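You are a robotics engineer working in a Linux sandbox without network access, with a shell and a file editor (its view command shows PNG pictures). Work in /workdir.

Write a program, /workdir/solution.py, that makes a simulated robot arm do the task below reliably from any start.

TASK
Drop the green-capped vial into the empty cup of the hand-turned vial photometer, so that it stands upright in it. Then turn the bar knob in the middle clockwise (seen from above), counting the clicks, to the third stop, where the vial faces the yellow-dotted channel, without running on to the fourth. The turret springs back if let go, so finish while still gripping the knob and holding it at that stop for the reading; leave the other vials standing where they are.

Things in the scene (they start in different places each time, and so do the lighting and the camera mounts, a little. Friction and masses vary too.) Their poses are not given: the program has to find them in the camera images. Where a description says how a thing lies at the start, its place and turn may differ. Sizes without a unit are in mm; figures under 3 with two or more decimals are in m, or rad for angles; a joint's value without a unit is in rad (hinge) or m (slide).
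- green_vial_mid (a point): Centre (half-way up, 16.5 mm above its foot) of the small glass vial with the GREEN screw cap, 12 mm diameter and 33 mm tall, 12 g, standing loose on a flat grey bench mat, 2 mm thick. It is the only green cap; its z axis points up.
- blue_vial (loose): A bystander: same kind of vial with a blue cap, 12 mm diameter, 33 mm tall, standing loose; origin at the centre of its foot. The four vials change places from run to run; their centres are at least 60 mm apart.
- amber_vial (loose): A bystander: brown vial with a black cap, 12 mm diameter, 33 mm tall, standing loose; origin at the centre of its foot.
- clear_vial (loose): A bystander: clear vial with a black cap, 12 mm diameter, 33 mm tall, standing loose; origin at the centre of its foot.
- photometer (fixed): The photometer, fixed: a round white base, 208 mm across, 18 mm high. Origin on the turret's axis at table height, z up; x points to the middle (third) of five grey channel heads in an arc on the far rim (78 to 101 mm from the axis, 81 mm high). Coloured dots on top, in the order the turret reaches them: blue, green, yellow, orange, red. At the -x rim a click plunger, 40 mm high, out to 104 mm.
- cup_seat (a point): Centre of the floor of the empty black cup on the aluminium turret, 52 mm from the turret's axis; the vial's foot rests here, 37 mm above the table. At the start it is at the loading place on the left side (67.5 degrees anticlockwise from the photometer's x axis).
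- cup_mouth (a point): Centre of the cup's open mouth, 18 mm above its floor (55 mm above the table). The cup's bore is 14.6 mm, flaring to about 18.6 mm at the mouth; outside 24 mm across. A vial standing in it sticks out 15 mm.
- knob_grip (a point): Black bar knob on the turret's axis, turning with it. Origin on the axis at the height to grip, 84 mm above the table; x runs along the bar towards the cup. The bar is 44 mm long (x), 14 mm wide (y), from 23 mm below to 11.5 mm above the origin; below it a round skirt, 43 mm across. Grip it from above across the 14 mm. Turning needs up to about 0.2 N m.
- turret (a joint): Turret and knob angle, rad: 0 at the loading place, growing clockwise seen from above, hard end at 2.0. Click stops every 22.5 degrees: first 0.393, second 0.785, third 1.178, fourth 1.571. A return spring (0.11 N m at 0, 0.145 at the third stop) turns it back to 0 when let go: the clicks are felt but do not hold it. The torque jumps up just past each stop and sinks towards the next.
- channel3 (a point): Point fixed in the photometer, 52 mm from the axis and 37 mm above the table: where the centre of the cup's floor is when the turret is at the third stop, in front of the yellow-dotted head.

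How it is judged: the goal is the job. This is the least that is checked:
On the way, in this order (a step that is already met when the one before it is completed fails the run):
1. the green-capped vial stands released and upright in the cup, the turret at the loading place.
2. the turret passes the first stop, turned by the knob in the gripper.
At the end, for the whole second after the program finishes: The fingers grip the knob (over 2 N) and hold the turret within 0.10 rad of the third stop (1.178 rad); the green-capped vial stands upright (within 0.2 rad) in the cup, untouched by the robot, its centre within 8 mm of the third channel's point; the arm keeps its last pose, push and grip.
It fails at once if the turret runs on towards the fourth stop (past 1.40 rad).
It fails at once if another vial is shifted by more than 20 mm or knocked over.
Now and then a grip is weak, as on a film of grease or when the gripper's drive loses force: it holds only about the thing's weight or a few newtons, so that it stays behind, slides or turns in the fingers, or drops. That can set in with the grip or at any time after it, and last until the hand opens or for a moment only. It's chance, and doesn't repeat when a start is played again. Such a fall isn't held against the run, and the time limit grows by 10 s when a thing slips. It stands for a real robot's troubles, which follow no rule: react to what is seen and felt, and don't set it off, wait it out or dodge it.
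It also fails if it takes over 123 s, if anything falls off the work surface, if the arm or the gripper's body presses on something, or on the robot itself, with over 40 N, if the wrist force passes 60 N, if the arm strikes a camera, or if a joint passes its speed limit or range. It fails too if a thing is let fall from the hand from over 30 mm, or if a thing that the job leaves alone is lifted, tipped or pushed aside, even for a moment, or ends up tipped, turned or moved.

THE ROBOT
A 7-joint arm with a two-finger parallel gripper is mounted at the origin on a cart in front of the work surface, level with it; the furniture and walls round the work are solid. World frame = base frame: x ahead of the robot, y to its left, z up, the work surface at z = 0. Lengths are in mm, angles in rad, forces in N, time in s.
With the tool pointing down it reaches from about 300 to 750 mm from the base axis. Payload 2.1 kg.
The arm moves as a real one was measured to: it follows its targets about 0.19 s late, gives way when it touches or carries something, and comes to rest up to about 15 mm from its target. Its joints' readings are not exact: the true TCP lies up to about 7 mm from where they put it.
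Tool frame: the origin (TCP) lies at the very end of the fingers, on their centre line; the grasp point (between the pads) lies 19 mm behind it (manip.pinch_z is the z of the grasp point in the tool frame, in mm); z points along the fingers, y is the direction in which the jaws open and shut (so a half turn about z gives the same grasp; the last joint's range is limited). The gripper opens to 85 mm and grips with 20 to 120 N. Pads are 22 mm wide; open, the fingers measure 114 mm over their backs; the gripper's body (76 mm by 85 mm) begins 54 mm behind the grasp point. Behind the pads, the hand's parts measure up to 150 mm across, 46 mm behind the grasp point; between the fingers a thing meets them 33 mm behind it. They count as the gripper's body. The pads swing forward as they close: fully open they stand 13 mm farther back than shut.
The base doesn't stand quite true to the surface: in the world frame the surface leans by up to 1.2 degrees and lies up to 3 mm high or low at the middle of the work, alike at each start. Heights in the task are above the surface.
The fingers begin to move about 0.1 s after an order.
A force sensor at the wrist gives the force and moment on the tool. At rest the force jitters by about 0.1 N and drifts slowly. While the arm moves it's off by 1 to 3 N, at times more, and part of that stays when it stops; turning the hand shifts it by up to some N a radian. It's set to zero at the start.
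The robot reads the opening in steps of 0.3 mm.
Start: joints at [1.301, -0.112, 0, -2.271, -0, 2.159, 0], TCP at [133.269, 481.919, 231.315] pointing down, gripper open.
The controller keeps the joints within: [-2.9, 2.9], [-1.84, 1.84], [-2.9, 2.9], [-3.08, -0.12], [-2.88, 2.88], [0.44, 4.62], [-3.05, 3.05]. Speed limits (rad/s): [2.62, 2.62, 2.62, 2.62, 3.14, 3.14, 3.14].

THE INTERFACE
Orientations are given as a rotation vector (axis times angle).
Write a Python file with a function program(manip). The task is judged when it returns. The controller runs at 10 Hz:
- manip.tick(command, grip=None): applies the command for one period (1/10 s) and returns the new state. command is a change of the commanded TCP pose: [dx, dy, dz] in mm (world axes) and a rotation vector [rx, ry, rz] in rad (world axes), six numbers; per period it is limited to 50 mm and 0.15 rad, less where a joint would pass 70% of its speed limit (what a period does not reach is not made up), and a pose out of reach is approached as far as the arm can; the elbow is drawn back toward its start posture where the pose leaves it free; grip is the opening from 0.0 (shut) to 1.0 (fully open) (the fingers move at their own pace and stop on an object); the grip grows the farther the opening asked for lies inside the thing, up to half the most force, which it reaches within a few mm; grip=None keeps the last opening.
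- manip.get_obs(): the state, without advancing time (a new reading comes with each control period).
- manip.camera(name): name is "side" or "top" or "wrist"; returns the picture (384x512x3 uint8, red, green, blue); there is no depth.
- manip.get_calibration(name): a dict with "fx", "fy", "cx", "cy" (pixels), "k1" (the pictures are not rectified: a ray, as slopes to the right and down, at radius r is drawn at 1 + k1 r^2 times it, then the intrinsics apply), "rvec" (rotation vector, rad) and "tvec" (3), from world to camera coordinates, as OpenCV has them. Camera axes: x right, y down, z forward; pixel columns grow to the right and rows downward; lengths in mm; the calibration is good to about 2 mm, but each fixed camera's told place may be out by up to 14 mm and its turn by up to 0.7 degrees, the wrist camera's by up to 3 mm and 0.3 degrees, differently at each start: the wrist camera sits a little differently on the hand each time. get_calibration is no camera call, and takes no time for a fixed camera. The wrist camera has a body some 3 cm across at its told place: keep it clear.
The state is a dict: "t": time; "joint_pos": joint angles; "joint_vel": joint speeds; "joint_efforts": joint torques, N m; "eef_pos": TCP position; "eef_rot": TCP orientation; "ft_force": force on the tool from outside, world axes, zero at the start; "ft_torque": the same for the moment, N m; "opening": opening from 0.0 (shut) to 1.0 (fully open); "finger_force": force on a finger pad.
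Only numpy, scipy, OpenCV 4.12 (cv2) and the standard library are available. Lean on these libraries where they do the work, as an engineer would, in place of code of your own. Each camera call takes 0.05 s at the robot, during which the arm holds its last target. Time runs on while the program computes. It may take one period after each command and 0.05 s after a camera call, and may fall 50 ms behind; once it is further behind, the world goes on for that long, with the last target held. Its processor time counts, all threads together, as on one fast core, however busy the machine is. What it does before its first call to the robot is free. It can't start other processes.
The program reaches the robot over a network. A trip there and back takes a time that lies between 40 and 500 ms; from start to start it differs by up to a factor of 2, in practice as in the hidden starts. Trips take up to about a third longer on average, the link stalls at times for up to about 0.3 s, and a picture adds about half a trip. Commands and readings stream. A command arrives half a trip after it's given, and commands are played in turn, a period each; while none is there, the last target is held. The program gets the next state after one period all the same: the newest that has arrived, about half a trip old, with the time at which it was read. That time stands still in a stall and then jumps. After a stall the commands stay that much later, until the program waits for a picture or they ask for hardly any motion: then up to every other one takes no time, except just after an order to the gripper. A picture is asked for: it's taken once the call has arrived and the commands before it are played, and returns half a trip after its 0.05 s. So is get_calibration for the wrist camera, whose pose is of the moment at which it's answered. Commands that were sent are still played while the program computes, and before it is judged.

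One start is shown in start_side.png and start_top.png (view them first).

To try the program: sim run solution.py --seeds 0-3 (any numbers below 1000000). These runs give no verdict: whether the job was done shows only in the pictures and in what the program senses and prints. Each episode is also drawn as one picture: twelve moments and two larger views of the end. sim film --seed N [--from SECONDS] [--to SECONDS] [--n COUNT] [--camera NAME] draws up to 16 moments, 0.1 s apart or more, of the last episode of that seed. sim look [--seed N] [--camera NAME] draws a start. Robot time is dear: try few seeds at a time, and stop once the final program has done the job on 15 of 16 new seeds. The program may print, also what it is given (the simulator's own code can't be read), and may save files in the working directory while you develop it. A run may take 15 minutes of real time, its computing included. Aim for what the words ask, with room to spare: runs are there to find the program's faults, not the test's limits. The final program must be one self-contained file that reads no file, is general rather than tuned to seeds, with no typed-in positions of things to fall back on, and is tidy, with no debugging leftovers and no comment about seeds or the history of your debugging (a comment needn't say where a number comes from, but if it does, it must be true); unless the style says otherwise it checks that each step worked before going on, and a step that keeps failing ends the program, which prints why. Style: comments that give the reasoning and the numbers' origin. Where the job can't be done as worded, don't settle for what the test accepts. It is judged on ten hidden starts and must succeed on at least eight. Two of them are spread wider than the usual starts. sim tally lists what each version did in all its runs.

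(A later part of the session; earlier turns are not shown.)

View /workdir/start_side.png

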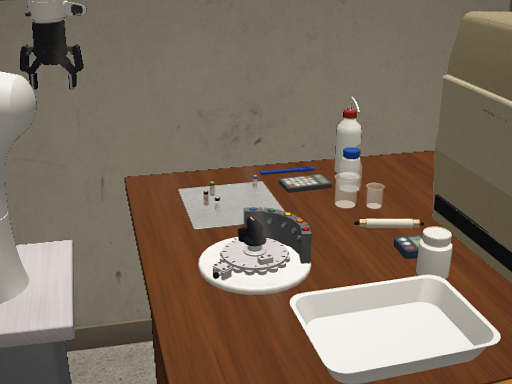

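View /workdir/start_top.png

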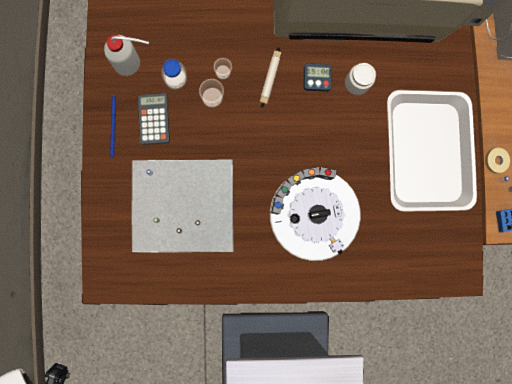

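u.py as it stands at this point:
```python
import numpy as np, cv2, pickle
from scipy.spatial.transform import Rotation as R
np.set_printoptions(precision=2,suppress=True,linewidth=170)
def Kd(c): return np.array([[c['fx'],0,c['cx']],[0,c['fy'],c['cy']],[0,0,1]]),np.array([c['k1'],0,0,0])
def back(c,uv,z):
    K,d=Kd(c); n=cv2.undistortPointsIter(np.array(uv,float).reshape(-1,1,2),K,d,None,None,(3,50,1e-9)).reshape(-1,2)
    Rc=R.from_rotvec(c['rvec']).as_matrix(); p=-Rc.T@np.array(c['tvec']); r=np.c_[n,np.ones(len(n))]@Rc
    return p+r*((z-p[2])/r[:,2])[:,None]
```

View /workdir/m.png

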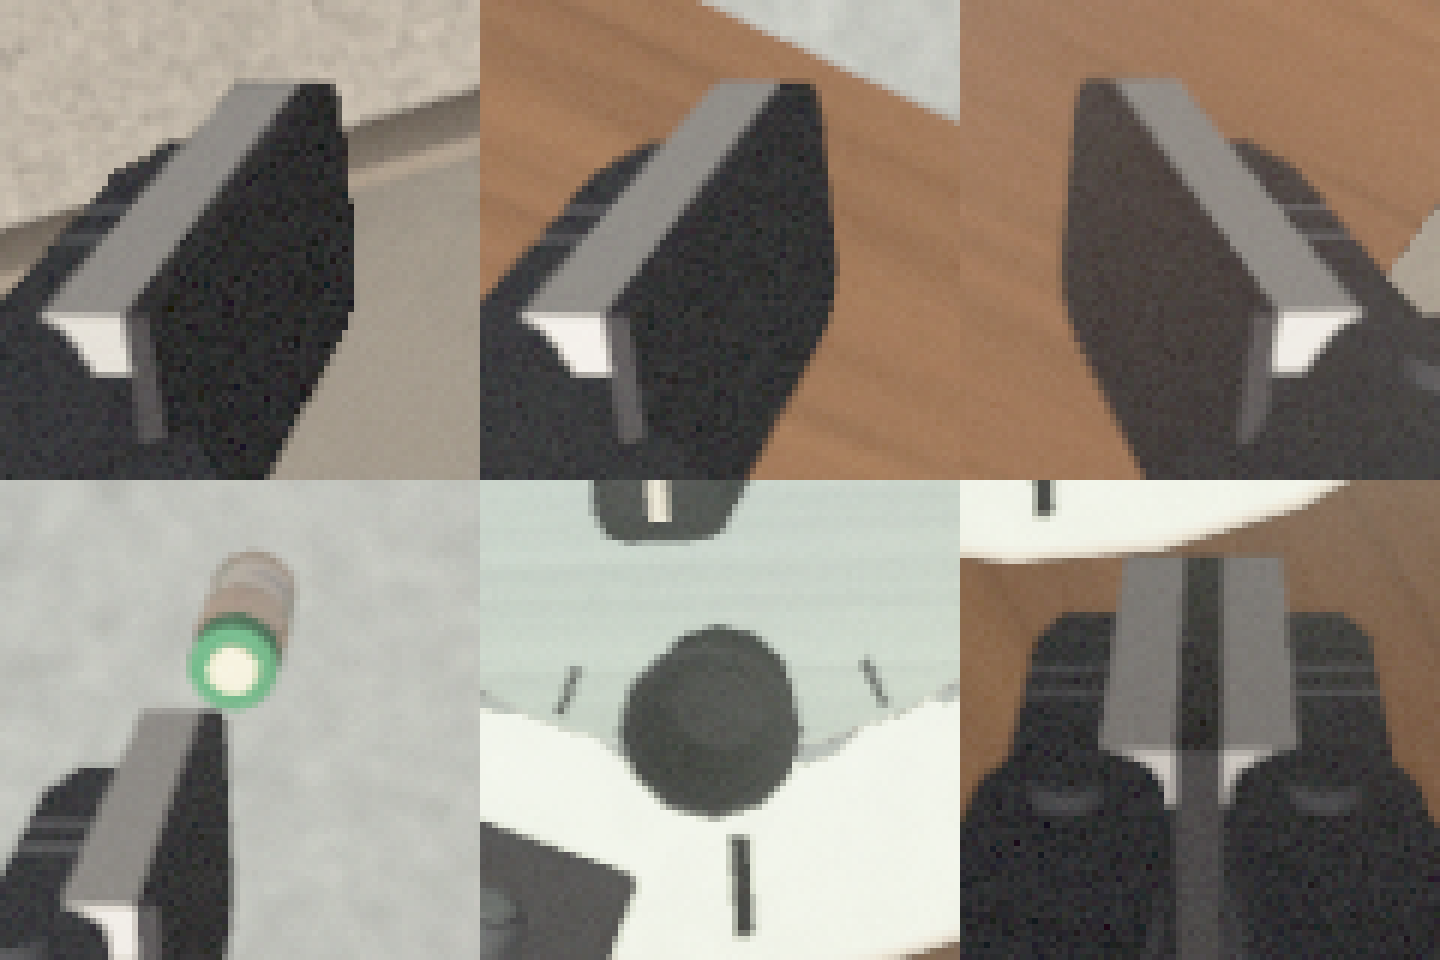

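```bash
cd /workdir; cat > a1.py <<'E'
from u import *
from scipy.optimize import least_squares
L,P=pickle.load(open('d/p1.pkl','rb'))
im,c,o=P[0]; K,d=Kd(c)
Rc=R.from_rotvec(c['rvec']).as_matrix(); p=-Rc.T@np.array(c['tvec']);Rt=R.from_rotvec(o['eef_rot']).as_matrix()
t0=Rt.T@(p-o['eef_pos']); R0=Rt.T@Rc.T
def pr(X,t): return cv2.projectPoints((np.array(X,float)-t)@R0,np.zeros(3),np.zeros(3),K,d)[0].reshape(-1,2)
X=[(-11,42.5,-13),(11,42.5,-13),(-11,42.5,-50.5),(-11,-42.5,-13),(11,-42.5,-13),(-11,-42.5,-50.5),(-11,0,0),(-11,0,-37.5)]
U=np.array([(165.8,243.3),(169.2,281.7),(135,282.5),(345,243),(342.2,281),(373.7,282.5),(215+244/6,220+77/6),(215+240/6,220+270/6)])-.5
s=least_squares(lambda t:(pr(X,t)-U).ravel(),t0); print(s.x,s.x-t0,s.fun.reshape(-1,2)); t1=s.x
def blobs(m,lo=6):
    n,l,st,ce=cv2.connectedComponentsWithStats(m.astype('u1')); return [(ce[i],st[i,4]) for i in range(1,n) if st[i,4]>lo]
for k in range(7):
    g=P[k][0].min(2); print(k,P[k][2]['opening'],[(a,b) for a,b in blobs(g>140) if b<150 and 260<a[1]<300])
def ray(k,uv,t):
    o=P[k][2];Rt=R.from_rotvec(o['eef_rot']).as_matrix(); n=cv2.undistortPoints(np.array(uv,float).reshape(1,1,2),K,d).ravel(); r=Rt@R0@np.r_[n,1]; return o['eef_pos']+Rt@t,r/np.linalg.norm(r)
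def tri(obs,t):
    A=0;b=0;rs=[ray(k,uv,t) for k,uv in obs]
    for p,r in rs: M=np.eye(3)-np.outer(r,r);A=A+M;b=b+M@p
    x=np.linalg.solve(A,b); return x,[round(np.linalg.norm(np.cross(x-p,r)),2) for p,r in rs]
def near(k,uv,col=None,w=9):
    im=P[k][0].astype(float);u,v=uv; a=im[v-w:v+w+1,u-w:u+w+1]; m=np.linalg.norm(a-np.median(a[w-1:w+2,w-1:w+2].reshape(-1,3),0),axis=2)<45
    n,l,st,ce=cv2.connectedComponentsWithStats(m.astype('u1'),connectivity=4); return k,ce[l[w,w]]+[u-w,v-w]
F=dict(green=[(0,(160,195)),(1,(224,226))],blue=[(0,(335,173)),(1,(461,194)),(2,(492,204))],blk=[(0,(248,208)),(1,(342,241)),(2,(356,260))],blk2=[(0,(119,182)),(1,(167,208)),(2,(148,223))],
 red=[(3,(124,147)),(4,(74,68)),(5,(90,155))],org=[(3,(122,191)),(4,(72,127)),(5,(89,209))],yel=[(3,(137,230)),(4,(91,180)),(5,(110,257))],grn=[(3,(165,262)),(4,(127,222))])
for n,f in F.items():
    ob=[near(k,uv,w=14) for k,uv in f]; print(n,tri(ob,t0),tri(ob,t1))
# dots in one view
uv=np.array([near(4,x,w=14)[1] for x in [(173,247),(127,222),(91,180),(72,127),(74,68)]])
for rr in (89,89.5,90,91,92):
  def f(q):
    a=q[3]+np.radians([45,22.5,0,-22.5,-45]); W=np.c_[q[0]+rr*np.cos(a),q[1]+rr*np.sin(a),np.full(5,q[2])]
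    o=P[4][2];Rt=R.from_rotvec(o['eef_rot']).as_matrix(); return (pr((W-o['eef_pos'])@Rt,t1)-uv).ravel()
  s=least_squares(f,[615,-51,81,0]); print(rr,s.x,s.fun)
E
python3 a1.py
```

```text
[ -68.6    -1.83 -141.43] [-0.85 -2.97  2.46] [[ 0.64 -2.33]
 [ 1.3  -0.14]
 [-0.11  1.77]
 [-0.41 -2.28]
 [-1.22  0.34]
 [ 0.07  1.51]
 [ 0.09 -2.15]
 [-0.28  1.67]]
0 0.9998360655737705 [(array([  1.94, 282.29]), np.int32(35)), (array([125.64, 285.9 ]), np.int32(94)), (array([381.81, 285.79]), np.int32(86))]
1 0.39868852459016396 [(array([204.04, 269.33]), np.int32(55)), (array([304.34, 269.02]), np.int32(44))]
2 0.39868852459016396 [(array([355.08, 260.14]), np.int32(64)), (array([204.04, 269.33]), np.int32(55)), (array([304.34, 269.02]), np.int32(44))]
3 0.14016393442622951 [(array([127.15, 263.56]), np.int32(87)), (array([232.73, 267.41]), np.int32(22)), (array([275.7 , 266.96]), np.int32(23))]
4 0.0 [(array([247.69, 267.44]), np.int32(16)), (array([260.5 , 266.75]), np.int32(16)), (array([399.5 , 299.71]), np.int32(14))]
5 0.5014754098360655 [(array([315.24, 270.79]), np.int32(38)), (array([193.1 , 271.22]), np.int32(41)), (array([ 91.89, 275.39]), np.int32(123))]
6 0.5014754098360655 [(array([192.67, 270.78]), np.int32(46)), (array([315.27, 270.89]), np.int32(37))]
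green (array([563.23, 196.47,  34.74]), [np.float64(1.76), np.float64(1.76)]) (array([561.01, 198.62,  32.26]), [np.float64(1.76), np.float64(1.76)])
blue (array([457.18, 334.77,  33.07]), [np.float64(2.64), np.float64(1.06), np.float64(1.59)]) (array([454.95, 336.91,  30.65]), [np.float64(2.65), np.float64(1.06), np.float64(1.6)])
blk (array([530.03, 277.67,  35.22]), [np.float64(2.68), np.float64(1.07), np.float64(1.63)]) (array([527.79, 279.82,  32.79]), [np.float64(2.69), np.float64(1.07), np.float64(1.63)])
blk2 (array([572.04, 153.97,  32.67]), [np.float64(2.11), np.float64(1.14), np.float64(0.96)]) (array([569.83, 156.11,  30.18]), [np.float64(2.11), np.float64(1.15), np.float64(0.97)])
red (array([ 691.12, -142.83,   86.48]), [np.float64(0.56), np.float64(1.18), np.float64(0.82)]) (array([ 688.  , -142.14,   84.22]), [np.float64(0.55), np.float64(1.17), np.float64(0.84)])
org (array([ 712.51, -114.21,   87.29]), [np.float64(0.48), np.float64(1.19), np.float64(0.82)]) (array([ 709.37, -113.56,   85.03]), [np.float64(0.47), np.float64(1.18), np.float64(0.84)])
yel (array([721.72, -79.56,  86.89]), [np.float64(0.56), np.float64(1.12), np.float64(0.77)]) (array([718.57, -78.94,  84.64]), [np.float64(0.56), np.float64(1.11), np.float64(0.79)])
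grn (array([717.11, -44.26,  86.77]), [np.float64(0.91), np.float64(0.91)]) (array([714.07, -43.66,  84.34]), [np.float64(0.9), np.float64(0.9)])
89 [627.29 -73.66  90.56  -0.06] [-0.05  0.26  0.03 -0.19 -0.   -0.16  0.27  0.08 -0.24  0.01]
89.5 [627.42 -73.72  89.53  -0.06] [-0.05  0.26  0.03 -0.19 -0.   -0.16  0.27  0.08 -0.24  0.01]
90 [627.56 -73.77  88.51  -0.06] [-0.05  0.26  0.03 -0.19 -0.   -0.16  0.27  0.08 -0.24  0.01]
91 [627.83 -73.87  86.45  -0.06] [-0.05  0.26  0.03 -0.19 -0.   -0.16  0.27  0.08 -0.24  0.01]
92 [628.09 -73.98  84.4   -0.06] [-0.05  0.26  0.03 -0.19 -0.   -0.16  0.27  0.08 -0.24  0.01]
```

```bash
cd /workdir; cat >> a1.py <<'E'
print()
for n,f in F.items():
    for k,uv in f:
        _,u=near(k,uv,w=14); p,r=ray(k,u,t1); z=33 if k<3 else 84; print(n,k,u,p+r*(z-p[2])/r[2])
for k in range(7):
    i=max(j for j in range(len(L)) if L[j][2]['t']<P[k][2]['t']); print(k,L[i][2]['t'],L[i][2]['eef_pos'],P[k][2]['t'],P[k][2]['eef_pos'],np.degrees(P[k][2]['joint_pos']-L[i][2]['joint_pos']),np.degrees(P[k][2]['joint_pos']))
E
python3 a1.py | tail -30
```

```text

green 0 [159.68 195.76] [562.61 198.8   33.  ]
green 1 [223.07 226.19] [558.84 198.35  33.  ]
blue 0 [335.  173.5] [457.34 337.17  33.  ]
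blue 1 [461.05 194.07] [454.28 334.74  33.  ]
blue 2 [492.61 205.  ] [453.96 333.9   33.  ]
blk 0 [247. 208.] [530.52 280.22  33.  ]
blk 1 [341.86 241.39] [526.68 279.32  33.  ]
blk 2 [355.08 260.2 ] [526.05 279.34  33.  ]
blk2 0 [117.55 182.14] [570.87 156.42  33.  ]
blk2 1 [165.52 208.65] [567.37 156.69  33.  ]
blk2 2 [147.59 223.23] [567.31 156.8   33.  ]
red 3 [123.52 147.06] [ 687.56 -142.39   84.  ]
red 4 [73.24 67.76] [ 689.34 -142.76   84.  ]
red 5 [ 89.32 154.85] [ 687.38 -141.58   84.  ]
org 3 [121.95 190.78] [ 709.45 -113.75   84.  ]
org 4 [ 71.27 126.61] [ 711.28 -114.25   84.  ]
org 5 [ 88.97 209.05] [ 709.2  -113.14   84.  ]
yel 3 [136.81 230.32] [718.41 -79.2   84.  ]
yel 4 [ 91.09 180.31] [720.25 -79.22  84.  ]
yel 5 [109.24 257.5 ] [718.25 -78.4   84.  ]
grn 3 [164.63 261.34] [713.23 -43.69  84.  ]
grn 4 [126.65 221.82] [715.31 -43.57  84.  ]
0 3.5417 [507.79 276.29 171.17] 4.9667 [507.33 277.87 170.78] [-2.87 -0.    2.92  0.08  0.   -0.    0.  ] [  37.58   10.87   -9.23 -118.16    2.42  128.84   -2.99]
1 7.1167 [540.9  213.57  88.55] 8.6333 [540.53 215.2   88.32] [-1.67 -0.01  1.7   0.04  0.    0.03  0.  ] [  26.76   19.4    -5.15 -119.36    2.49  137.82   -9.6 ]
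2 10.6417 [540.8  216.3   55.97] 12.0583 [540.85 216.22  55.87] [-0.67  0.    0.65  0.   -0.31  0.01 -0.  ] [  24.35   22.96   -2.67 -119.57    2.17  141.7    -9.6 ]
3 21.8583 [615.02 -52.76 170.5 ] 23.2417 [615.14 -51.94 170.42] [-0.94 -0.    0.99  0.02  0.   -0.   -0.  ] [  -1.32   16.19   -3.49 -110.73    0.4   128.02  -66.51]
4 25.2083 [635.25  -4.26 131.5 ] 26.6417 [635.27  -4.37 131.52] [-0.01  0.   -0.    0.   -0.   -0.    0.02] [   0.45   23.08   -0.91 -106.12    0.4   128.75  -63.36]
5 28.6333 [618.5  -52.53 123.41] 30.0917 [618.6  -51.76 123.43] [ 0.   -0.    0.07  0.   -0.    0.   -0.  ] [  -3.45   21.74   -1.36 -109.47    0.4   130.36  -66.32]
6 33.1583 [618.26 -53.15 124.04] 34.6 [618.19 -51.61 123.45] [-1.47  0.    1.53  0.    0.   -0.    0.18] [  -0.24   21.74   -4.87 -109.56    2.39  130.35   -1.96]
```

```bash
cd /workdir; for s in $(seq 10 39); do sim look --seed $s --camera top >/dev/null; done; cat > a2.py <<'E'
from u import *
import glob
fs=[f'pics/look_{i}.png' for i in list(range(1,7))+list(range(9,39))]
T=[]
for f in fs:
    im=cv2.imread(f); a=im.astype('f4'); g=a[...,1]-np.maximum(a[...,0],a[...,2])*0-(a[...,0]+a[...,2])/2
    s=cv2.GaussianBlur(g,(0,0),1.5); s=s-cv2.morphologyEx(s,cv2.MORPH_OPEN,np.ones((9,9)))
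    gg=cv2.GaussianBlur(a[...,1]-a[...,2],(0,0),1.5); gg=gg-cv2.morphologyEx(gg,cv2.MORPH_OPEN,np.ones((9,9)))
    s=np.minimum(s,gg)
    pk=np.argwhere((s==cv2.dilate(s,np.ones((9,9))))&(s>4)); pk=sorted(pk,key=lambda p:-s[tuple(p)])[:4]
    print(f,[(int(p[1]),int(p[0]),round(float(s[tuple(p)]))) for p in pk])
    T.append(im[70:290,120:400])
cv2.imwrite('m.png',np.vstack([np.hstack(T[i:i+6]) for i in range(0,36,6)]))
E
python3 a2.py
```

View /workdir/m.png

```text
pics/look_1.png [(318, 105, 37), (115, 40, 28), (499, 162, 19), (209, 180, 19)]
pics/look_2.png [(317, 160, 31), (121, 47, 25), (499, 150, 16), (498, 164, 14)]
pics/look_3.png [(313, 131, 37), (125, 46, 29), (502, 155, 15), (503, 167, 15)]
pics/look_4.png [(305, 169, 36), (115, 59, 30), (268, 115, 15), (280, 69, 14)]
pics/look_5.png [(293, 119, 33), (123, 52, 28), (197, 196, 14), (283, 63, 13)]
pics/look_6.png [(277, 172, 28), (125, 41, 26), (287, 59, 15), (498, 162, 13)]
pics/look_9.png [(284, 143, 37), (112, 49, 24), (500, 154, 19), (488, 153, 19)]
pics/look_10.png [(344, 203, 32), (126, 53, 26), (505, 185, 16), (506, 172, 15)]
pics/look_11.png [(330, 116, 31), (126, 46, 25), (286, 64, 15), (273, 107, 14)]
pics/look_12.png [(336, 99, 34), (123, 41, 27), (288, 52, 15), (202, 199, 14)]
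pics/look_13.png [(277, 167, 32), (119, 55, 29), (505, 160, 20), (504, 175, 19)]
pics/look_14.png [(346, 171, 29), (124, 45, 26), (228, 251, 16), (289, 59, 12)]
pics/look_15.png [(342, 128, 30), (128, 45, 25), (289, 59, 16), (277, 103, 14)]
pics/look_16.png [(121, 41, 24), (325, 109, 23), (285, 54, 16), (170, 201, 15)]
pics/look_17.png [(314, 147, 42), (129, 50, 29), (503, 160, 15), (157, 240, 15)]
pics/look_18.png [(292, 132, 34), (120, 52, 26), (282, 64, 18), (271, 107, 15)]
pics/look_19.png [(115, 49, 31), (302, 181, 30), (149, 228, 18), (278, 61, 16)]
pics/look_20.png [(304, 147, 36), (123, 54, 23), (283, 71, 14), (494, 174, 14)]
pics/look_21.png [(302, 158, 35), (129, 56, 26), (203, 207, 17), (290, 70, 17)]
pics/look_22.png [(327, 144, 38), (121, 41, 29), (280, 60, 20), (266, 105, 18)]
pics/look_23.png [(340, 114, 30), (128, 41, 25), (168, 180, 18), (279, 101, 13)]
pics/look_24.png [(280, 203, 31), (123, 42, 24), (282, 60, 13), (186, 223, 12)]
pics/look_25.png [(272, 153, 34), (121, 51, 26), (167, 192, 18), (498, 163, 14)]
pics/look_26.png [(271, 185, 33), (122, 41, 25), (166, 225, 17), (504, 162, 15)]
pics/look_27.png [(328, 178, 35), (111, 47, 30), (506, 154, 15), (493, 153, 15)]
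pics/look_28.png [(327, 170, 33), (126, 55, 25), (211, 246, 18), (502, 168, 16)]
pics/look_29.png [(321, 112, 35), (131, 41, 26), (503, 160, 16), (503, 174, 15)]
pics/look_30.png [(281, 124, 30), (122, 45, 25), (182, 208, 17), (282, 62, 16)]
pics/look_31.png [(324, 116, 30), (119, 50, 28), (214, 252, 19), (496, 162, 13)]
pics/look_32.png [(303, 184, 32), (129, 59, 27), (191, 207, 18), (292, 71, 13)]
pics/look_33.png [(293, 146, 24), (118, 44, 23), (163, 187, 20), (281, 54, 16)]
pics/look_34.png [(123, 47, 24), (250, 149, 23), (284, 64, 15), (499, 164, 13)]
pics/look_35.png [(311, 215, 29), (130, 54, 26), (363, 220, 14), (124, 65, 14)]
pics/look_36.png [(303, 198, 33), (130, 51, 24), (215, 212, 15), (291, 68, 14)]
pics/look_37.png [(283, 181, 28), (126, 52, 23), (292, 67, 14), (206, 228, 13)]
pics/look_38.png [(303, 153, 34), (127, 44, 29), (213, 198, 14), (511, 150, 13)]
```

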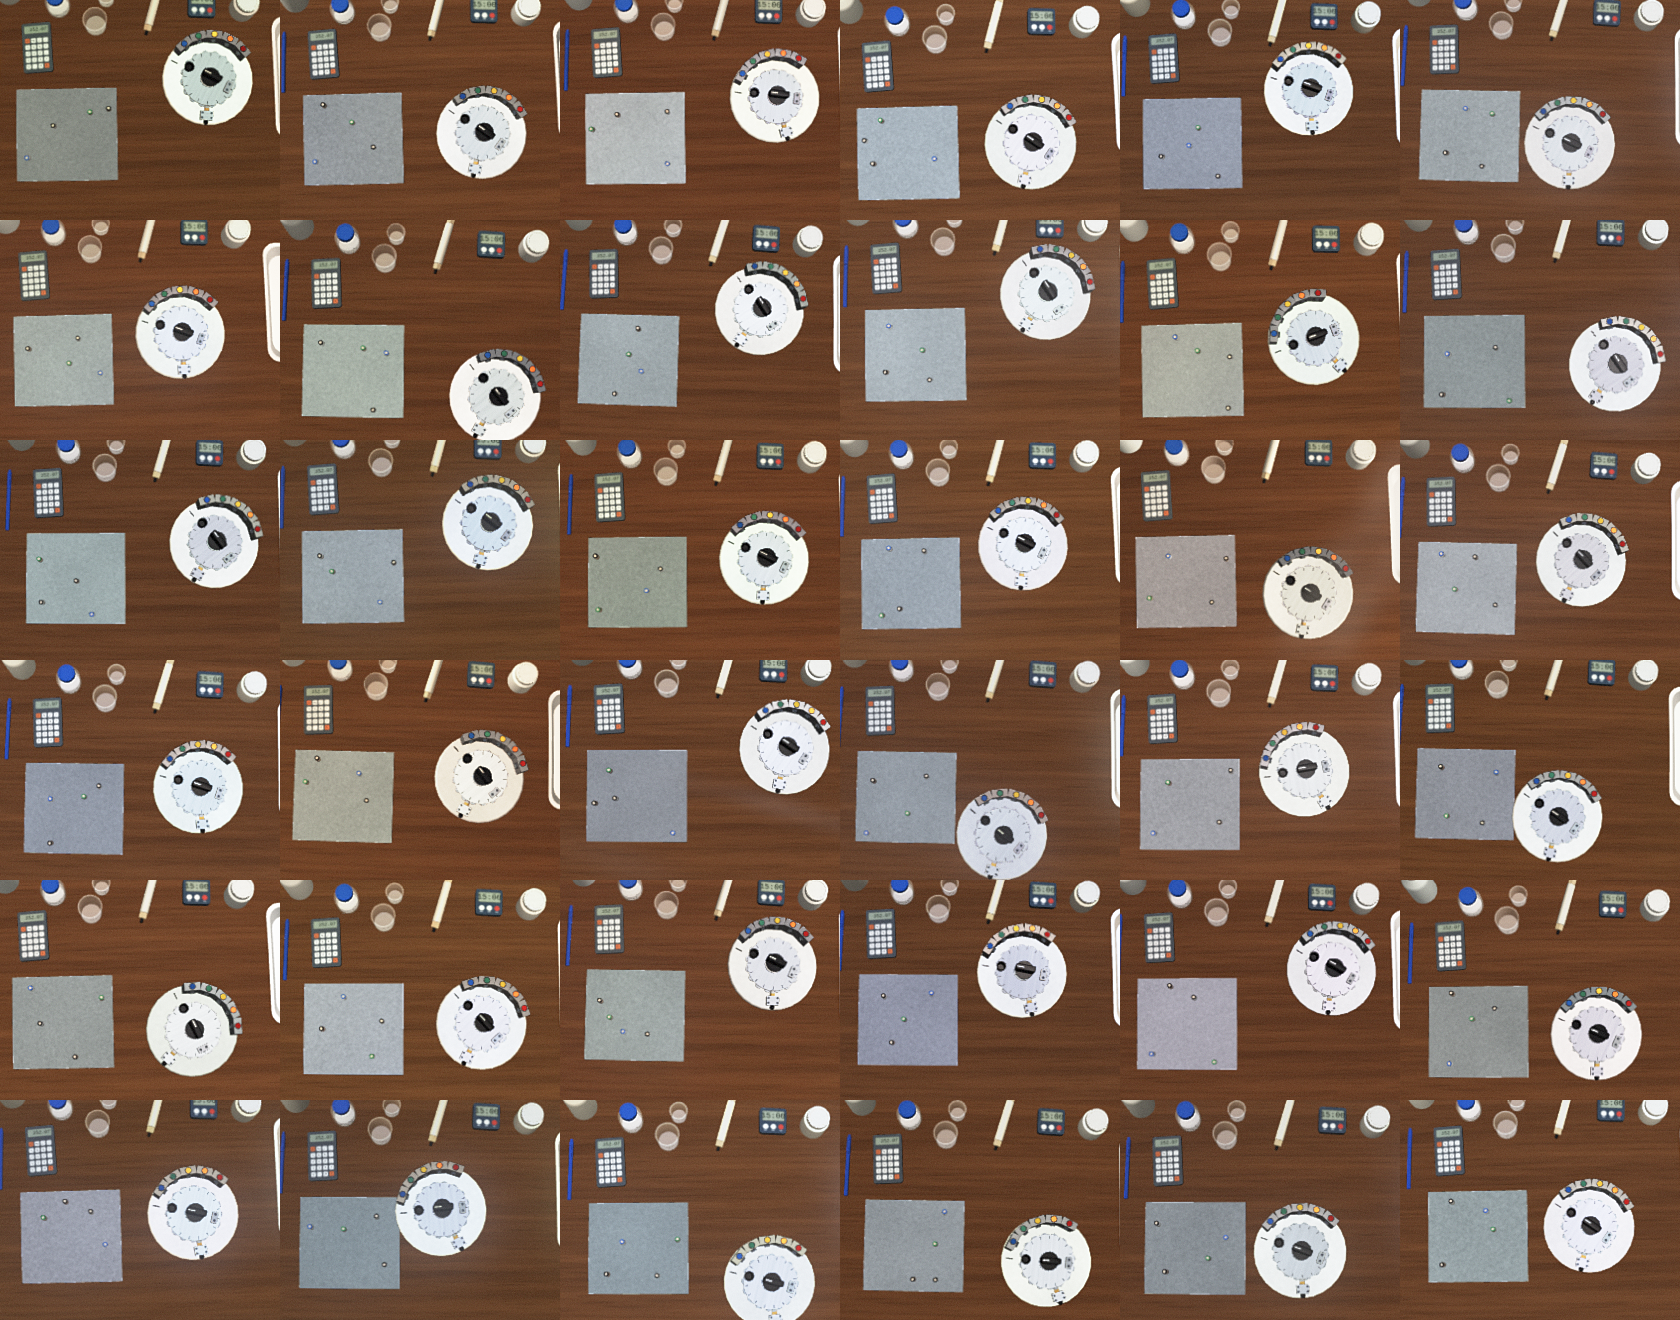

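```bash
cd /workdir; cat > vis.py <<'E'
import itertools

import cv2
import numpy as np
from scipy.ndimage import map_coordinates
from scipy.optimize import least_squares
from scipy.spatial.transform import Rotation

# Sizes from the task description (mm, rad); heights are above the table.
VIAL_R, VIAL_H, MAT_H = 6.0, 33.0, 2.0
BASE_R, BASE_H = 104.0, 18.0
CUP_ANGLE, CUP_DIST, CUP_FLOOR, CUP_MOUTH = np.radians(67.5), 52.0, 37.0, 55.0
KNOB_TOP = 95.5
STOP_PITCH = np.radians(22.5)
JAW_SPAN = 85.0

DOT_DIST, DOT_H, DOT_R = 92.0, 82.0, 7.0
DOT_ANGLES = STOP_PITCH * np.array([2, 1, 0, -1, -2])
DOTS = np.c_[DOT_DIST * np.cos(DOT_ANGLES), DOT_DIST * np.sin(DOT_ANGLES), np.full(5, DOT_H)]
# Hue bands (degrees) and least saturation of the blue, green, yellow, orange and red dots.
DOT_COLOURS = [(200, 245, 0.35), (105, 175, 0.22), (38, 65, 0.45), (12, 36, 0.5), (-20, 10, 0.5)]
UP = np.array([0.0, 0.0, 1.0])


def heading(angle):
    return np.array([np.cos(angle), np.sin(angle), 0.0])


def wrap(angle):
    return (angle + np.pi) % (2 * np.pi) - np.pi


class View:
    """A picture with the pose (camera to world) and the lens of the camera that took it."""

    def __init__(self, image, calib, rot=None, pos=None):
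        self.image, self.f = image, calib["fx"]
        self.K = np.array([[calib["fx"], 0, calib["cx"]], [0, calib["fy"], calib["cy"]], [0, 0, 1]])
        self.dist = np.array([calib["k1"], 0, 0, 0])
        if rot is None:
            rot = Rotation.from_rotvec(calib["rvec"]).inv()
            pos = -rot.apply(calib["tvec"])
        self.rot, self.pos = rot.as_matrix(), pos

    def project(self, points):
        local = (np.reshape(points, (-1, 3)) - self.pos) @ self.rot
        return cv2.projectPoints(local, np.zeros(3), np.zeros(3), self.K, self.dist)[0].reshape(-1, 2)

    def rays(self, pixels):
        slopes = cv2.undistortPoints(np.array(pixels, float).reshape(-1, 1, 2), self.K, self.dist)
        return cv2.convertPointsToHomogeneous(slopes).reshape(-1, 3) @ self.rot.T

    def at_height(self, pixels, z):
        rays = self.rays(pixels)
        return self.pos + rays * ((z - self.pos[2]) / rays[:, 2:])

    def sample(self, channel, points):
        """Values of a one-channel picture at world points; NaN outside the picture."""
        u, v = self.project(points).T
        return map_coordinates(channel, [v, u], order=1, cval=np.nan).reshape(np.shape(points)[:-1])


def blobs(mask, least, most):
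    """Centres and areas of the mask's patches with an area in the range."""
    _, _, stats, centres = cv2.connectedComponentsWithStats(mask.astype(np.uint8), connectivity=4)
    area = stats[1:, cv2.CC_STAT_AREA]
    keep = (area >= least) & (area <= most)
    return centres[1:][keep], area[keep]


class Photometer:
    """The photometer's pose: x, y, z, yaw and the two small tilts."""

    def __init__(self, pose):
        self.pose = np.array(pose, float)
        self.origin, self.yaw = self.pose[:3], self.pose[3]
        self.rot = Rotation.from_euler("zxy", self.pose[3:]).as_matrix()

    def world(self, local):
        return self.origin + np.asarray(local) @ self.rot.T

    def cup(self, height, turned=0.0):
        return self.world(CUP_DIST * heading(CUP_ANGLE - turned) + height * UP)


def find_dots(view, table_z):
    """Photometer pose and {dot number: pixel} of the best arc of coloured dots, or None."""
    hue, sat, val = cv2.split(cv2.cvtColor(view.image.astype(np.float32) / 255, cv2.COLOR_RGB2HSV))
    area = np.pi * (DOT_R * view.f / (view.pos[2] - table_z - DOT_H)) ** 2
    found = []
    for k, (low, high, least) in enumerate(DOT_COLOURS):
        # The orange dot has the wood's hue; its brightness tells them apart.
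        floor = 1.3 * np.median(val) if k == 3 else 0.15
        mask = ((hue - low) % 360 < high - low) & (sat > least) & (val > min(floor, 0.6))
        found += [(k, px, view.at_height(px, table_z + DOT_H)[0])
                  for px in blobs(mask, 0.25 * area, 2.5 * area)[0]]
    best, best_score = None, 2.0
    for (i, _, a), (j, _, b) in itertools.combinations(found, 2):
        seen, model = b - a, DOTS[j] - DOTS[i]
        if i == j or abs(np.linalg.norm(seen) / np.linalg.norm(model) - 1) > 0.15:
            continue
        yaw = wrap(np.arctan2(seen[1], seen[0]) - np.arctan2(model[1], model[0]))
        origin = (a + b) / 2 - Rotation.from_euler("z", yaw).apply((DOTS[i] + DOTS[j]) / 2)
        guess = Photometer([*origin, yaw, 0, 0])
        expected = guess.world(DOTS)
        misses = [(np.linalg.norm(p - expected[k]), k, px) for k, px, p in found]
        hits = {k: (d, px) for d, k, px in sorted(misses, key=lambda m: -m[0]) if d < 8}
        score = sum(1 - d / 30 for d, _ in hits.values())
        if score > best_score:
            best, best_score = (guess, {k: px for k, (_, px) in hits.items()}), score
    return best


def rim_pixels(view, guess, reach):
    """Pixels on the edge of the white base, sought along radii within reach of the guess."""
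    # Left out: the arc of heads (0 +- 56 degrees) and the plunger (180 +- 10), with a margin.
    angles = np.radians(np.r_[70:162:2, 198:290:2])
    radii = BASE_R + np.arange(-reach, reach, 0.25)
    points = guess.world(np.array([np.outer(radii, heading(a)) for a in angles]) + BASE_H * UP)
    profiles = view.sample(view.image.mean(2), points)
    white = np.nanpercentile(profiles[:, 0], 75)
    edges = []
    for line, profile in zip(points, profiles):
        drop = profile[:-8] - profile[8:]
        if np.isnan(drop).any():
            continue
        k = int(np.argmax(drop))
        if profile[k] > 0.8 * white and drop[k] > 25:
            steps = np.maximum(-np.diff(profile[max(k - 2, 0):k + 11]), 0) ** 2
            ends = line[max(k - 2, 0):k + 11]
            edges.append(np.average((ends[1:] + ends[:-1]) / 2, 0, steps))
    return view.project(edges) if edges else np.zeros((0, 2))


def fit_photometer(view, guess, dots, reach):
    """Refines the pose on the dots (top of the heads) and the base's rim, 64 mm below them."""
    rim = rim_pixels(view, guess, reach)
    if len(rim) < 20:
        return None
    rays, index, pixels = view.rays(rim), list(dots), np.array(list(dots.values()))

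    def residuals(pose):
        model = Photometer(pose)
        eye, local = (view.pos - model.origin) @ model.rot, rays @ model.rot
        on_top = eye + local * ((BASE_H - eye[2]) / local[:, 2:])
        return np.r_[np.hypot(on_top[:, 0], on_top[:, 1]) - BASE_R,
                     (view.project(model.world(DOTS[index])) - pixels).ravel(),
                     20 * pose[4:]]

    fit = least_squares(residuals, guess.pose, loss="soft_l1", f_scale=0.4, x_scale="jac", max_nfev=15)
    fit = least_squares(residuals, fit.x, loss="cauchy", f_scale=0.6, x_scale="jac", max_nfev=10)
    global LAST; LAST=(fit.fun,rim)
    return Photometer(fit.x) if np.sum(np.abs(fit.fun[:len(rim)]) < 1) >= 20 else None
E
cat > a3.py <<'E'
from u import *
import vis,time
from vis import *
D=pickle.load(open('d/p0.pkl','rb'))
fs=[f'pics/look_{i}.png' for i in list(range(1,7))+list(range(9,39))]
for f in fs:
    v=View(cv2.imread(f)[...,::-1],D['top'][1]); r=find_dots(v,0); print(f,r and (r[0].pose[:4],sorted(r[1])))
L,P=pickle.load(open('d/p1.pkl','rb'))
T=[]
for k in (3,4,5):
    im,c,o=P[k]; v=View(im,c); v.pos=v.pos+R.from_rotvec(o['eef_rot']).apply([-.85,-2.97,2.46]); t=time.process_time()
    g,d=find_dots(v,0); g=fit_photometer(v,g,d,14); g=fit_photometer(v,g,d,5); print(time.process_time()-t,g.pose[:3],np.degrees(g.pose[3:]),sorted(d),g.cup(55),vis.LAST[0])
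    b=cv2.resize(im[...,::-1],None,fx=3,fy=3,interpolation=cv2.INTER_CUBIC)
    def dr(px,col):
        for p in px: cv2.circle(b,tuple(np.round((p*3+1)*16).astype(int)),14,col,-1,cv2.LINE_AA,4)
    A=np.array([heading(a) for a in np.linspace(0,6.28,24)])
    dr(vis.LAST[1],(0,0,255)); dr(v.project(g.cup(55)+12*A),(0,255,0)); dr(v.project(g.cup(37)+12*A),(255,0,255));dr(v.project(g.world(DOTS)),(255,255,255));dr(v.project(g.world(21.5*A+61*UP)),(0,255,255))
    T.append(b[0:950,150:1100])
cv2.imwrite('m.png',np.hstack(T[:2]))
E
python3 a3.py
```

View /workdir/m.png

```text
pics/look_1.png (array([611.39, -49.52,   0.  ,  -0.09]), [0, 1, 2, 3, 4])
pics/look_2.png (array([489.29, -30.62,   0.  ,  -0.24]), [0, 1, 2, 3, 4])
pics/look_3.png (array([569.71, -63.  ,   0.  ,   0.25]), [0, 1, 2, 3, 4])
pics/look_4.png (array([470.37,  -6.05,   0.  ,  -0.21]), [0, 1, 2, 4])
pics/look_5.png (array([586.06,  -4.83,   0.  ,   0.05]), [0, 1, 2, 4])
pics/look_6.png (array([467.98,  41.64,   0.  ,  -0.07]), [0, 1, 2, 4])
pics/look_9.png (array([533.88,  15.7 ,   0.  ,   0.05]), [0, 1, 2, 3, 4])
pics/look_10.png (array([395.45, -59.37,   0.  ,  -0.52]), [0, 1, 2, 3, 4])
pics/look_11.png (array([585.44, -29.36,   0.  ,  -0.59]), [0, 1, 2, 3, 4])
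pics/look_12.png (array([623.95, -43.01,   0.  ,  -0.6 ]), [0, 1, 2, 3, 4])
pics/look_13.png (array([525.9 , -13.24,   0.  ,   0.72]), [0, 1, 2, 3, 4])
pics/look_14.png (array([465.45, -60.22,   0.  ,  -0.58]), [0, 1, 2, 4])
pics/look_15.png (array([557.56, -59.97,   0.  ,  -0.53]), [0, 1, 2, 3, 4])
pics/look_16.png (array([600.51, -49.05,   0.  ,  -0.26]), [0, 1, 2, 3, 4])
pics/look_17.png (array([521.68, -36.25,   0.  ,  -0.09]), [0, 1, 2, 3, 4])
pics/look_18.png (array([553.14,  10.02,   0.  ,  -0.09]), [0, 1, 2, 3, 4])
pics/look_19.png (array([445.1 ,   0.87,   0.  ,  -0.2 ]), [0, 1, 2, 3, 4])
pics/look_20.png (array([517.31,  15.38,   0.  ,  -0.45]), [0, 1, 2, 4])
pics/look_21.png (array([501.38, -23.43,   0.  ,   0.05]), [0, 1, 2, 4])
pics/look_22.png (array([524.31, -26.82,   0.  ,  -0.51]), [0, 1, 2, 3, 4])
pics/look_23.png (array([589.35, -86.07,   0.  ,  -0.21]), [0, 1, 2, 4])
pics/look_24.png (array([398.62,  59.35,   0.  ,  -0.31]), [0, 1, 2, 3, 4])
pics/look_25.png (array([541.01,   6.59,   0.  ,   0.53]), [0, 1, 2, 4])
pics/look_26.png (array([438.2 ,  69.6 ,   0.  ,  -0.23]), [0, 1, 2, 3, 4])
pics/look_27.png (array([454.22,  -8.98,   0.  ,  -0.73]), [0, 1, 2, 3, 4])
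pics/look_28.png (array([467.21, -29.05,  -0.  ,  -0.46]), [0, 1, 2, 3, 4])
pics/look_29.png (array([597.11, -57.35,  -0.  ,  -0.07]), [0, 1, 2, 3, 4])
pics/look_30.png (array([581.56,   9.77,   0.  ,   0.18]), [0, 1, 2, 4])
pics/look_31.png (array([586.35, -57.64,  -0.  ,  -0.14]), [0, 1, 2, 4])
pics/look_32.png (array([444.36, -15.53,   0.  ,  -0.03]), [0, 1, 2, 3, 4])
pics/look_33.png (array([533.32, -13.22,   0.  ,   0.17]), [0, 1, 2, 3, 4])
pics/look_34.png (array([544.12,  58.02,   0.  ,   0.45]), [0, 1, 2, 3, 4])
pics/look_35.png (array([382.58, -45.21,   0.  ,   0.11]), [0, 1, 2, 4])
pics/look_36.png (array([427.25, -41.82,   0.  ,   0.29]), [0, 1, 2, 4])
pics/look_37.png (array([452.44,  19.67,   0.  ,   0.03]), [0, 1, 2, 4])
pics/look_38.png (array([504.7 ,  -1.24,  -0.  ,  -0.23]), [0, 1, 2, 4])
0.11230231299999982 [629.11 -74.55  -4.76] [-2.96 -0.14  0.17] [1, 2, 3, 4] [651.62 -27.47  50.06] [ 0.24 -0.22  0.02  0.58  0.19 -0.12  0.2  -0.09 -0.22 -0.4  -0.41 -0.06 -0.   -0.02 -0.18 -0.35 -0.51 -0.33 -0.14  0.29  0.14 -0.25 -0.35 -0.17 -0.1   0.37  0.36 -0.11
 -0.28 -0.09  0.13  0.04  0.52  0.21  0.07  0.05 -0.08  0.15  0.2   0.5   0.33  0.01 -0.18 -0.    0.05  0.36  0.39  0.26 -0.04 -0.14  0.08  0.2   0.45  0.16 -0.02 -0.19
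 -0.17 -0.03  0.16  0.15  0.05 -0.33 -0.28 -0.18 -0.03  0.25 -0.13 -0.26 -0.26 -0.39 -0.18  0.19  0.06 -0.2  -0.36 -0.35 -0.24 -0.02  0.27  0.01 -0.25 -0.42  0.15 -2.19
  0.11  0.81  0.92 -1.46  0.83 -0.54 -0.05  0.06]
0.07614200399999982 [630.67 -75.56  -3.42] [-2.23  0.69 -0.37] [0, 1, 2, 3, 4] [652.06 -28.99  52.28] [-0.27 -0.39 -0.3   0.31  0.06 -0.14 -0.11 -0.27 -0.21  0.06  0.32 -0.11 -0.26 -0.28 -0.27  0.05  0.21  0.14 -0.22 -0.35 -0.11 -0.09  0.52  0.18 -0.2  -0.19 -0.21  0.13
  0.28  0.26  0.11  0.1  -0.17  0.03  0.38  0.58  0.15 -0.04 -0.06 -0.    0.2   0.52  0.21 -0.   -0.12 -0.1  -0.28 -0.15  0.12  0.22 -0.09 -0.26 -0.32 -0.24 -0.31 -0.09
  0.19  0.22 -0.03 -0.28 -0.3   0.04  2.07 -0.47 -3.28  1.1   0.11  0.17 -2.71  1.17 -1.29  0.24 -0.13]
0.07568447299999992 [628.87 -74.09  -4.76] [-1.9   0.4   0.15] [2, 3, 4] [650.49 -27.11  50.51] [ 0.06  0.07  0.14  0.5   0.24 -0.07 -0.22 -0.23  0.03  0.33  0.05 -0.2  -0.52 -0.23 -1.9  -0.37 -0.42 -0.39 -0.28  0.13  0.35 -0.2  -0.15 -0.27 -0.16  0.23  0.3   0.
 -0.04 -0.01  0.1   0.04  0.32  0.18  0.   -0.16 -0.1   0.03  0.08  0.38  0.49  0.22  0.04 -0.05  0.08  0.28  0.56  0.34  0.09 -0.12 -0.12  0.09  0.34  0.26  0.04 -0.18
 -0.27 -0.14  0.03  0.29 -0.12 -0.27 -0.36 -0.4  -0.18  0.04  0.1  -0.06 -0.36 -0.37 -0.29 -0.11  0.23 -0.1  -0.2  -0.22 -0.27 -0.1   0.1   0.27 -0.   -0.11 -0.24  0.45
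  1.74  2.05 -1.92  1.82 -0.14  0.14  0.05]
```

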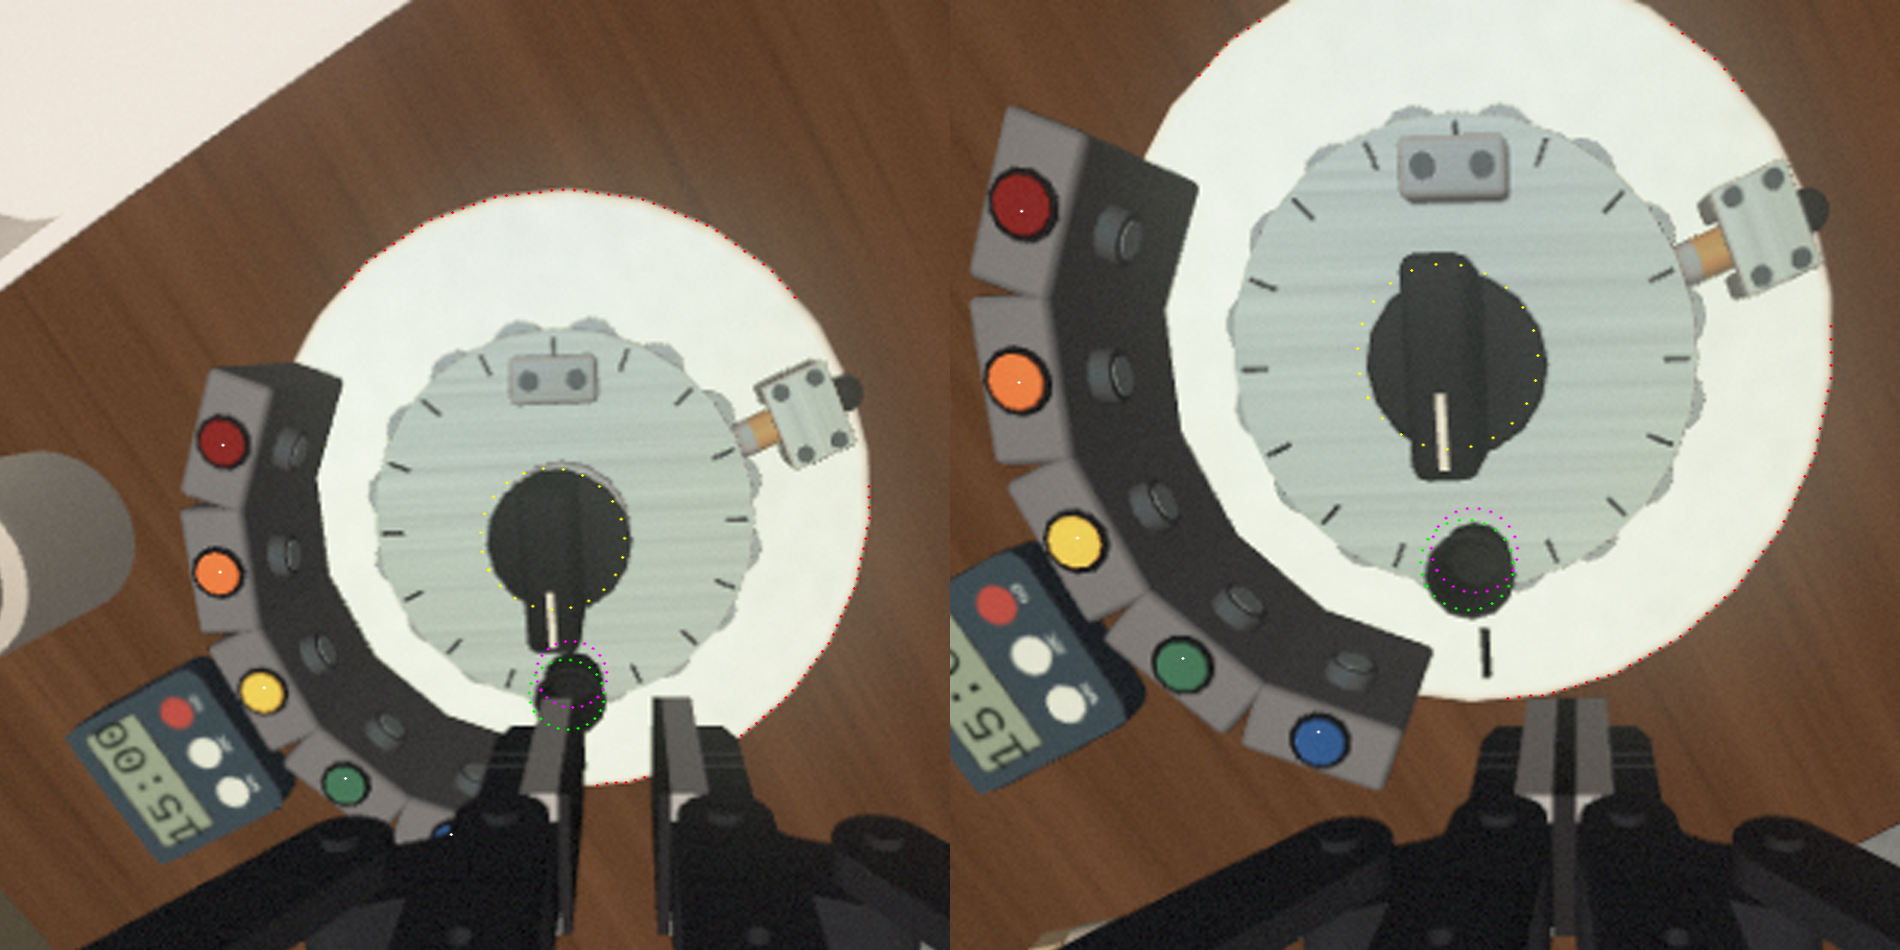

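```bash
cd /workdir; cat > a4.py <<'E'
from u import *
import vis,time
from vis import *
L,P=pickle.load(open('d/p1.pkl','rb'))
def circ(v,g,c,r,angs,sign,reach=5):
    rad=r+np.arange(-reach,reach,.1); out=[]
    for a in angs:
        pts=g.world(c+np.outer(rad,heading(a))); p=v.sample(v.image.mean(2),pts); lo,hi=p[:8].mean(),p[-8:].mean()
        if (hi-lo)*sign>60:
            k=np.argmax((p-(lo+hi)/2)*sign>0); out.append(pts[k])
    return v.project(out) if out else np.zeros((0,2))
S=[]
for k in (3,4,5):
    im,c,o=P[k]; v=View(im,c); v.pos=v.pos+R.from_rotvec(o['eef_rot']).apply([-.85,-2.97,2.46])
    g,d=find_dots(v,0); g=fit_photometer(v,g,d,14); g=fit_photometer(v,g,d,5); rim=vis.LAST[1]
    sk=circ(v,g,61*UP,21.5,CUP_ANGLE+np.radians(np.r_[45:136:6,-135:-44:6]),1)
    cu=circ(v,g,55*UP+52*heading(CUP_ANGLE),12,CUP_ANGLE+np.radians(np.r_[-90:91:10]),1) if k==4 else np.zeros((0,2))
    e=v.project(g.world(13*heading(CUP_ANGLE)+95.5*UP))[0]; ce,ar=blobs(im.mean(2)>150,10,200); pl=ce[np.argmin(np.linalg.norm(ce-e,axis=1))]
    S.append((v,g,d,rim,sk,cu,pl)); print(len(sk),len(cu),pl,e)
def res(x,free,show=False):
    m=dict(dr=89.5,dh=82,R=103.7,pr=13,sk=21.5,skh=61,cr=12,bh=18); m.update(zip(free,x[18:])); out=[]
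    for i,(v,g,d,rim,sk,cu,pl) in enumerate(S):
        g=Photometer(x[6*i:6*i+6]); 
        def cr(px,c,r):
            if len(px)==0: return []
            eye,l=(v.pos-g.origin)@g.rot,v.rays(px)@g.rot; q=eye+l*((c[2]-eye[2])/l[:,2:])-c; return np.hypot(q[:,0],q[:,1])-r
        Dd=np.array([m['dr']*heading(DOT_ANGLES[j])+m['dh']*UP for j in d])
        parts=[cr(rim,m['bh']*UP,m['R'])*.5,cr(sk,m['skh']*UP,m['sk']),cr(cu,55*UP+52*heading(CUP_ANGLE),m['cr']),2*(v.project(g.world(Dd))-np.array(list(d.values()))).ravel(),2*(v.project(g.world(m['pr']*heading(CUP_ANGLE)+95.5*UP))[0]-pl),5*g.pose[4:]]
        out+=parts
        if show: print('  ',g.pose[:3],np.degrees(g.pose[3:]),[round(float(np.sqrt(np.mean(np.square(p)))),2) for p in parts if len(p)])
    if show: print(m)
    return np.concatenate(out)
d0=dict(dr=89.5,dh=82,R=103.7,pr=13,sk=21.5,skh=61,cr=12,bh=18)
for free in (['dr','dh','pr','sk','cr'],['dr','R','pr','sk','cr'],['dr','dh','R','pr','sk','cr','bh','skh']):
    s=least_squares(res,np.r_[np.concatenate([s[1].pose for s in S]),[d0[f] for f in free]],args=(free,),loss='soft_l1',x_scale='jac'); print(s.cost); res(s.x,free,True)
E
python3 a4.py
```

```text
32 0 [233.23 206.15] [230.27 205.  ]
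32 19 [213.59 143.5 ] [209.37 140.58]
32 0 [229.33 228.33] [224.73 224.24]
8.669694855553182
   [628.66 -74.33  -3.61] [-3.88 -1.29 -0.94] [0.12, 0.21, 0.17, 0.66, 0.1]
   [630.41 -74.74  -3.04] [-3.63 -0.85 -1.25] [0.13, 0.2, 0.53, 0.25, 0.78, 0.09]
   [628.44 -73.64  -3.08] [-4.05 -1.5  -0.9 ] [0.15, 0.26, 0.14, 0.77, 0.11]
{'dr': np.float64(93.21955535124063), 'dh': np.float64(82.77606431019932), 'R': 103.7, 'pr': np.float64(12.777262682592758), 'sk': np.float64(21.459709173007028), 'skh': 61, 'cr': np.float64(12.37610790117524), 'bh': 18}
5.562731393058001
   [627.32 -75.25   3.77] [-3.79 -1.11 -1.04] [0.12, 0.21, 0.19, 0.51, 0.09]
   [629.61 -74.55   3.27] [-3.6  -0.86 -1.24] [0.11, 0.21, 0.24, 0.24, 0.41, 0.09]
   [627.27 -74.62   3.03] [-3.91 -1.29 -0.98] [0.15, 0.23, 0.1, 0.51, 0.1]
{'dr': np.float64(90.57155329410803), 'dh': 82, 'R': np.float64(101.04967486976759), 'pr': np.float64(12.285953830313883), 'sk': np.float64(20.826595834425742), 'skh': 61, 'cr': np.float64(11.282902392725665), 'bh': 18}
4.093844926950261
   [628.13 -74.64   2.06] [-3.82 -1.13 -1.09] [0.11, 0.2, 0.17, 0.26, 0.1]
   [629.99 -74.69   2.26] [-3.67 -1.02 -1.27] [0.11, 0.18, 0.19, 0.23, 0.02, 0.1]
   [627.97 -73.98   2.04] [-3.92 -1.29 -1.07] [0.14, 0.17, 0.13, 0.14, 0.1]
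{'dr': np.float64(91.95416692907732), 'dh': np.float64(80.12475932655515), 'R': np.float64(102.6672883968662), 'pr': np.float64(11.989996456175364), 'sk': np.float64(21.24046351668926), 'skh': np.float64(57.84551841148174), 'cr': np.float64(11.408221742831909), 'bh': np.float64(15.187352322472854)}
```

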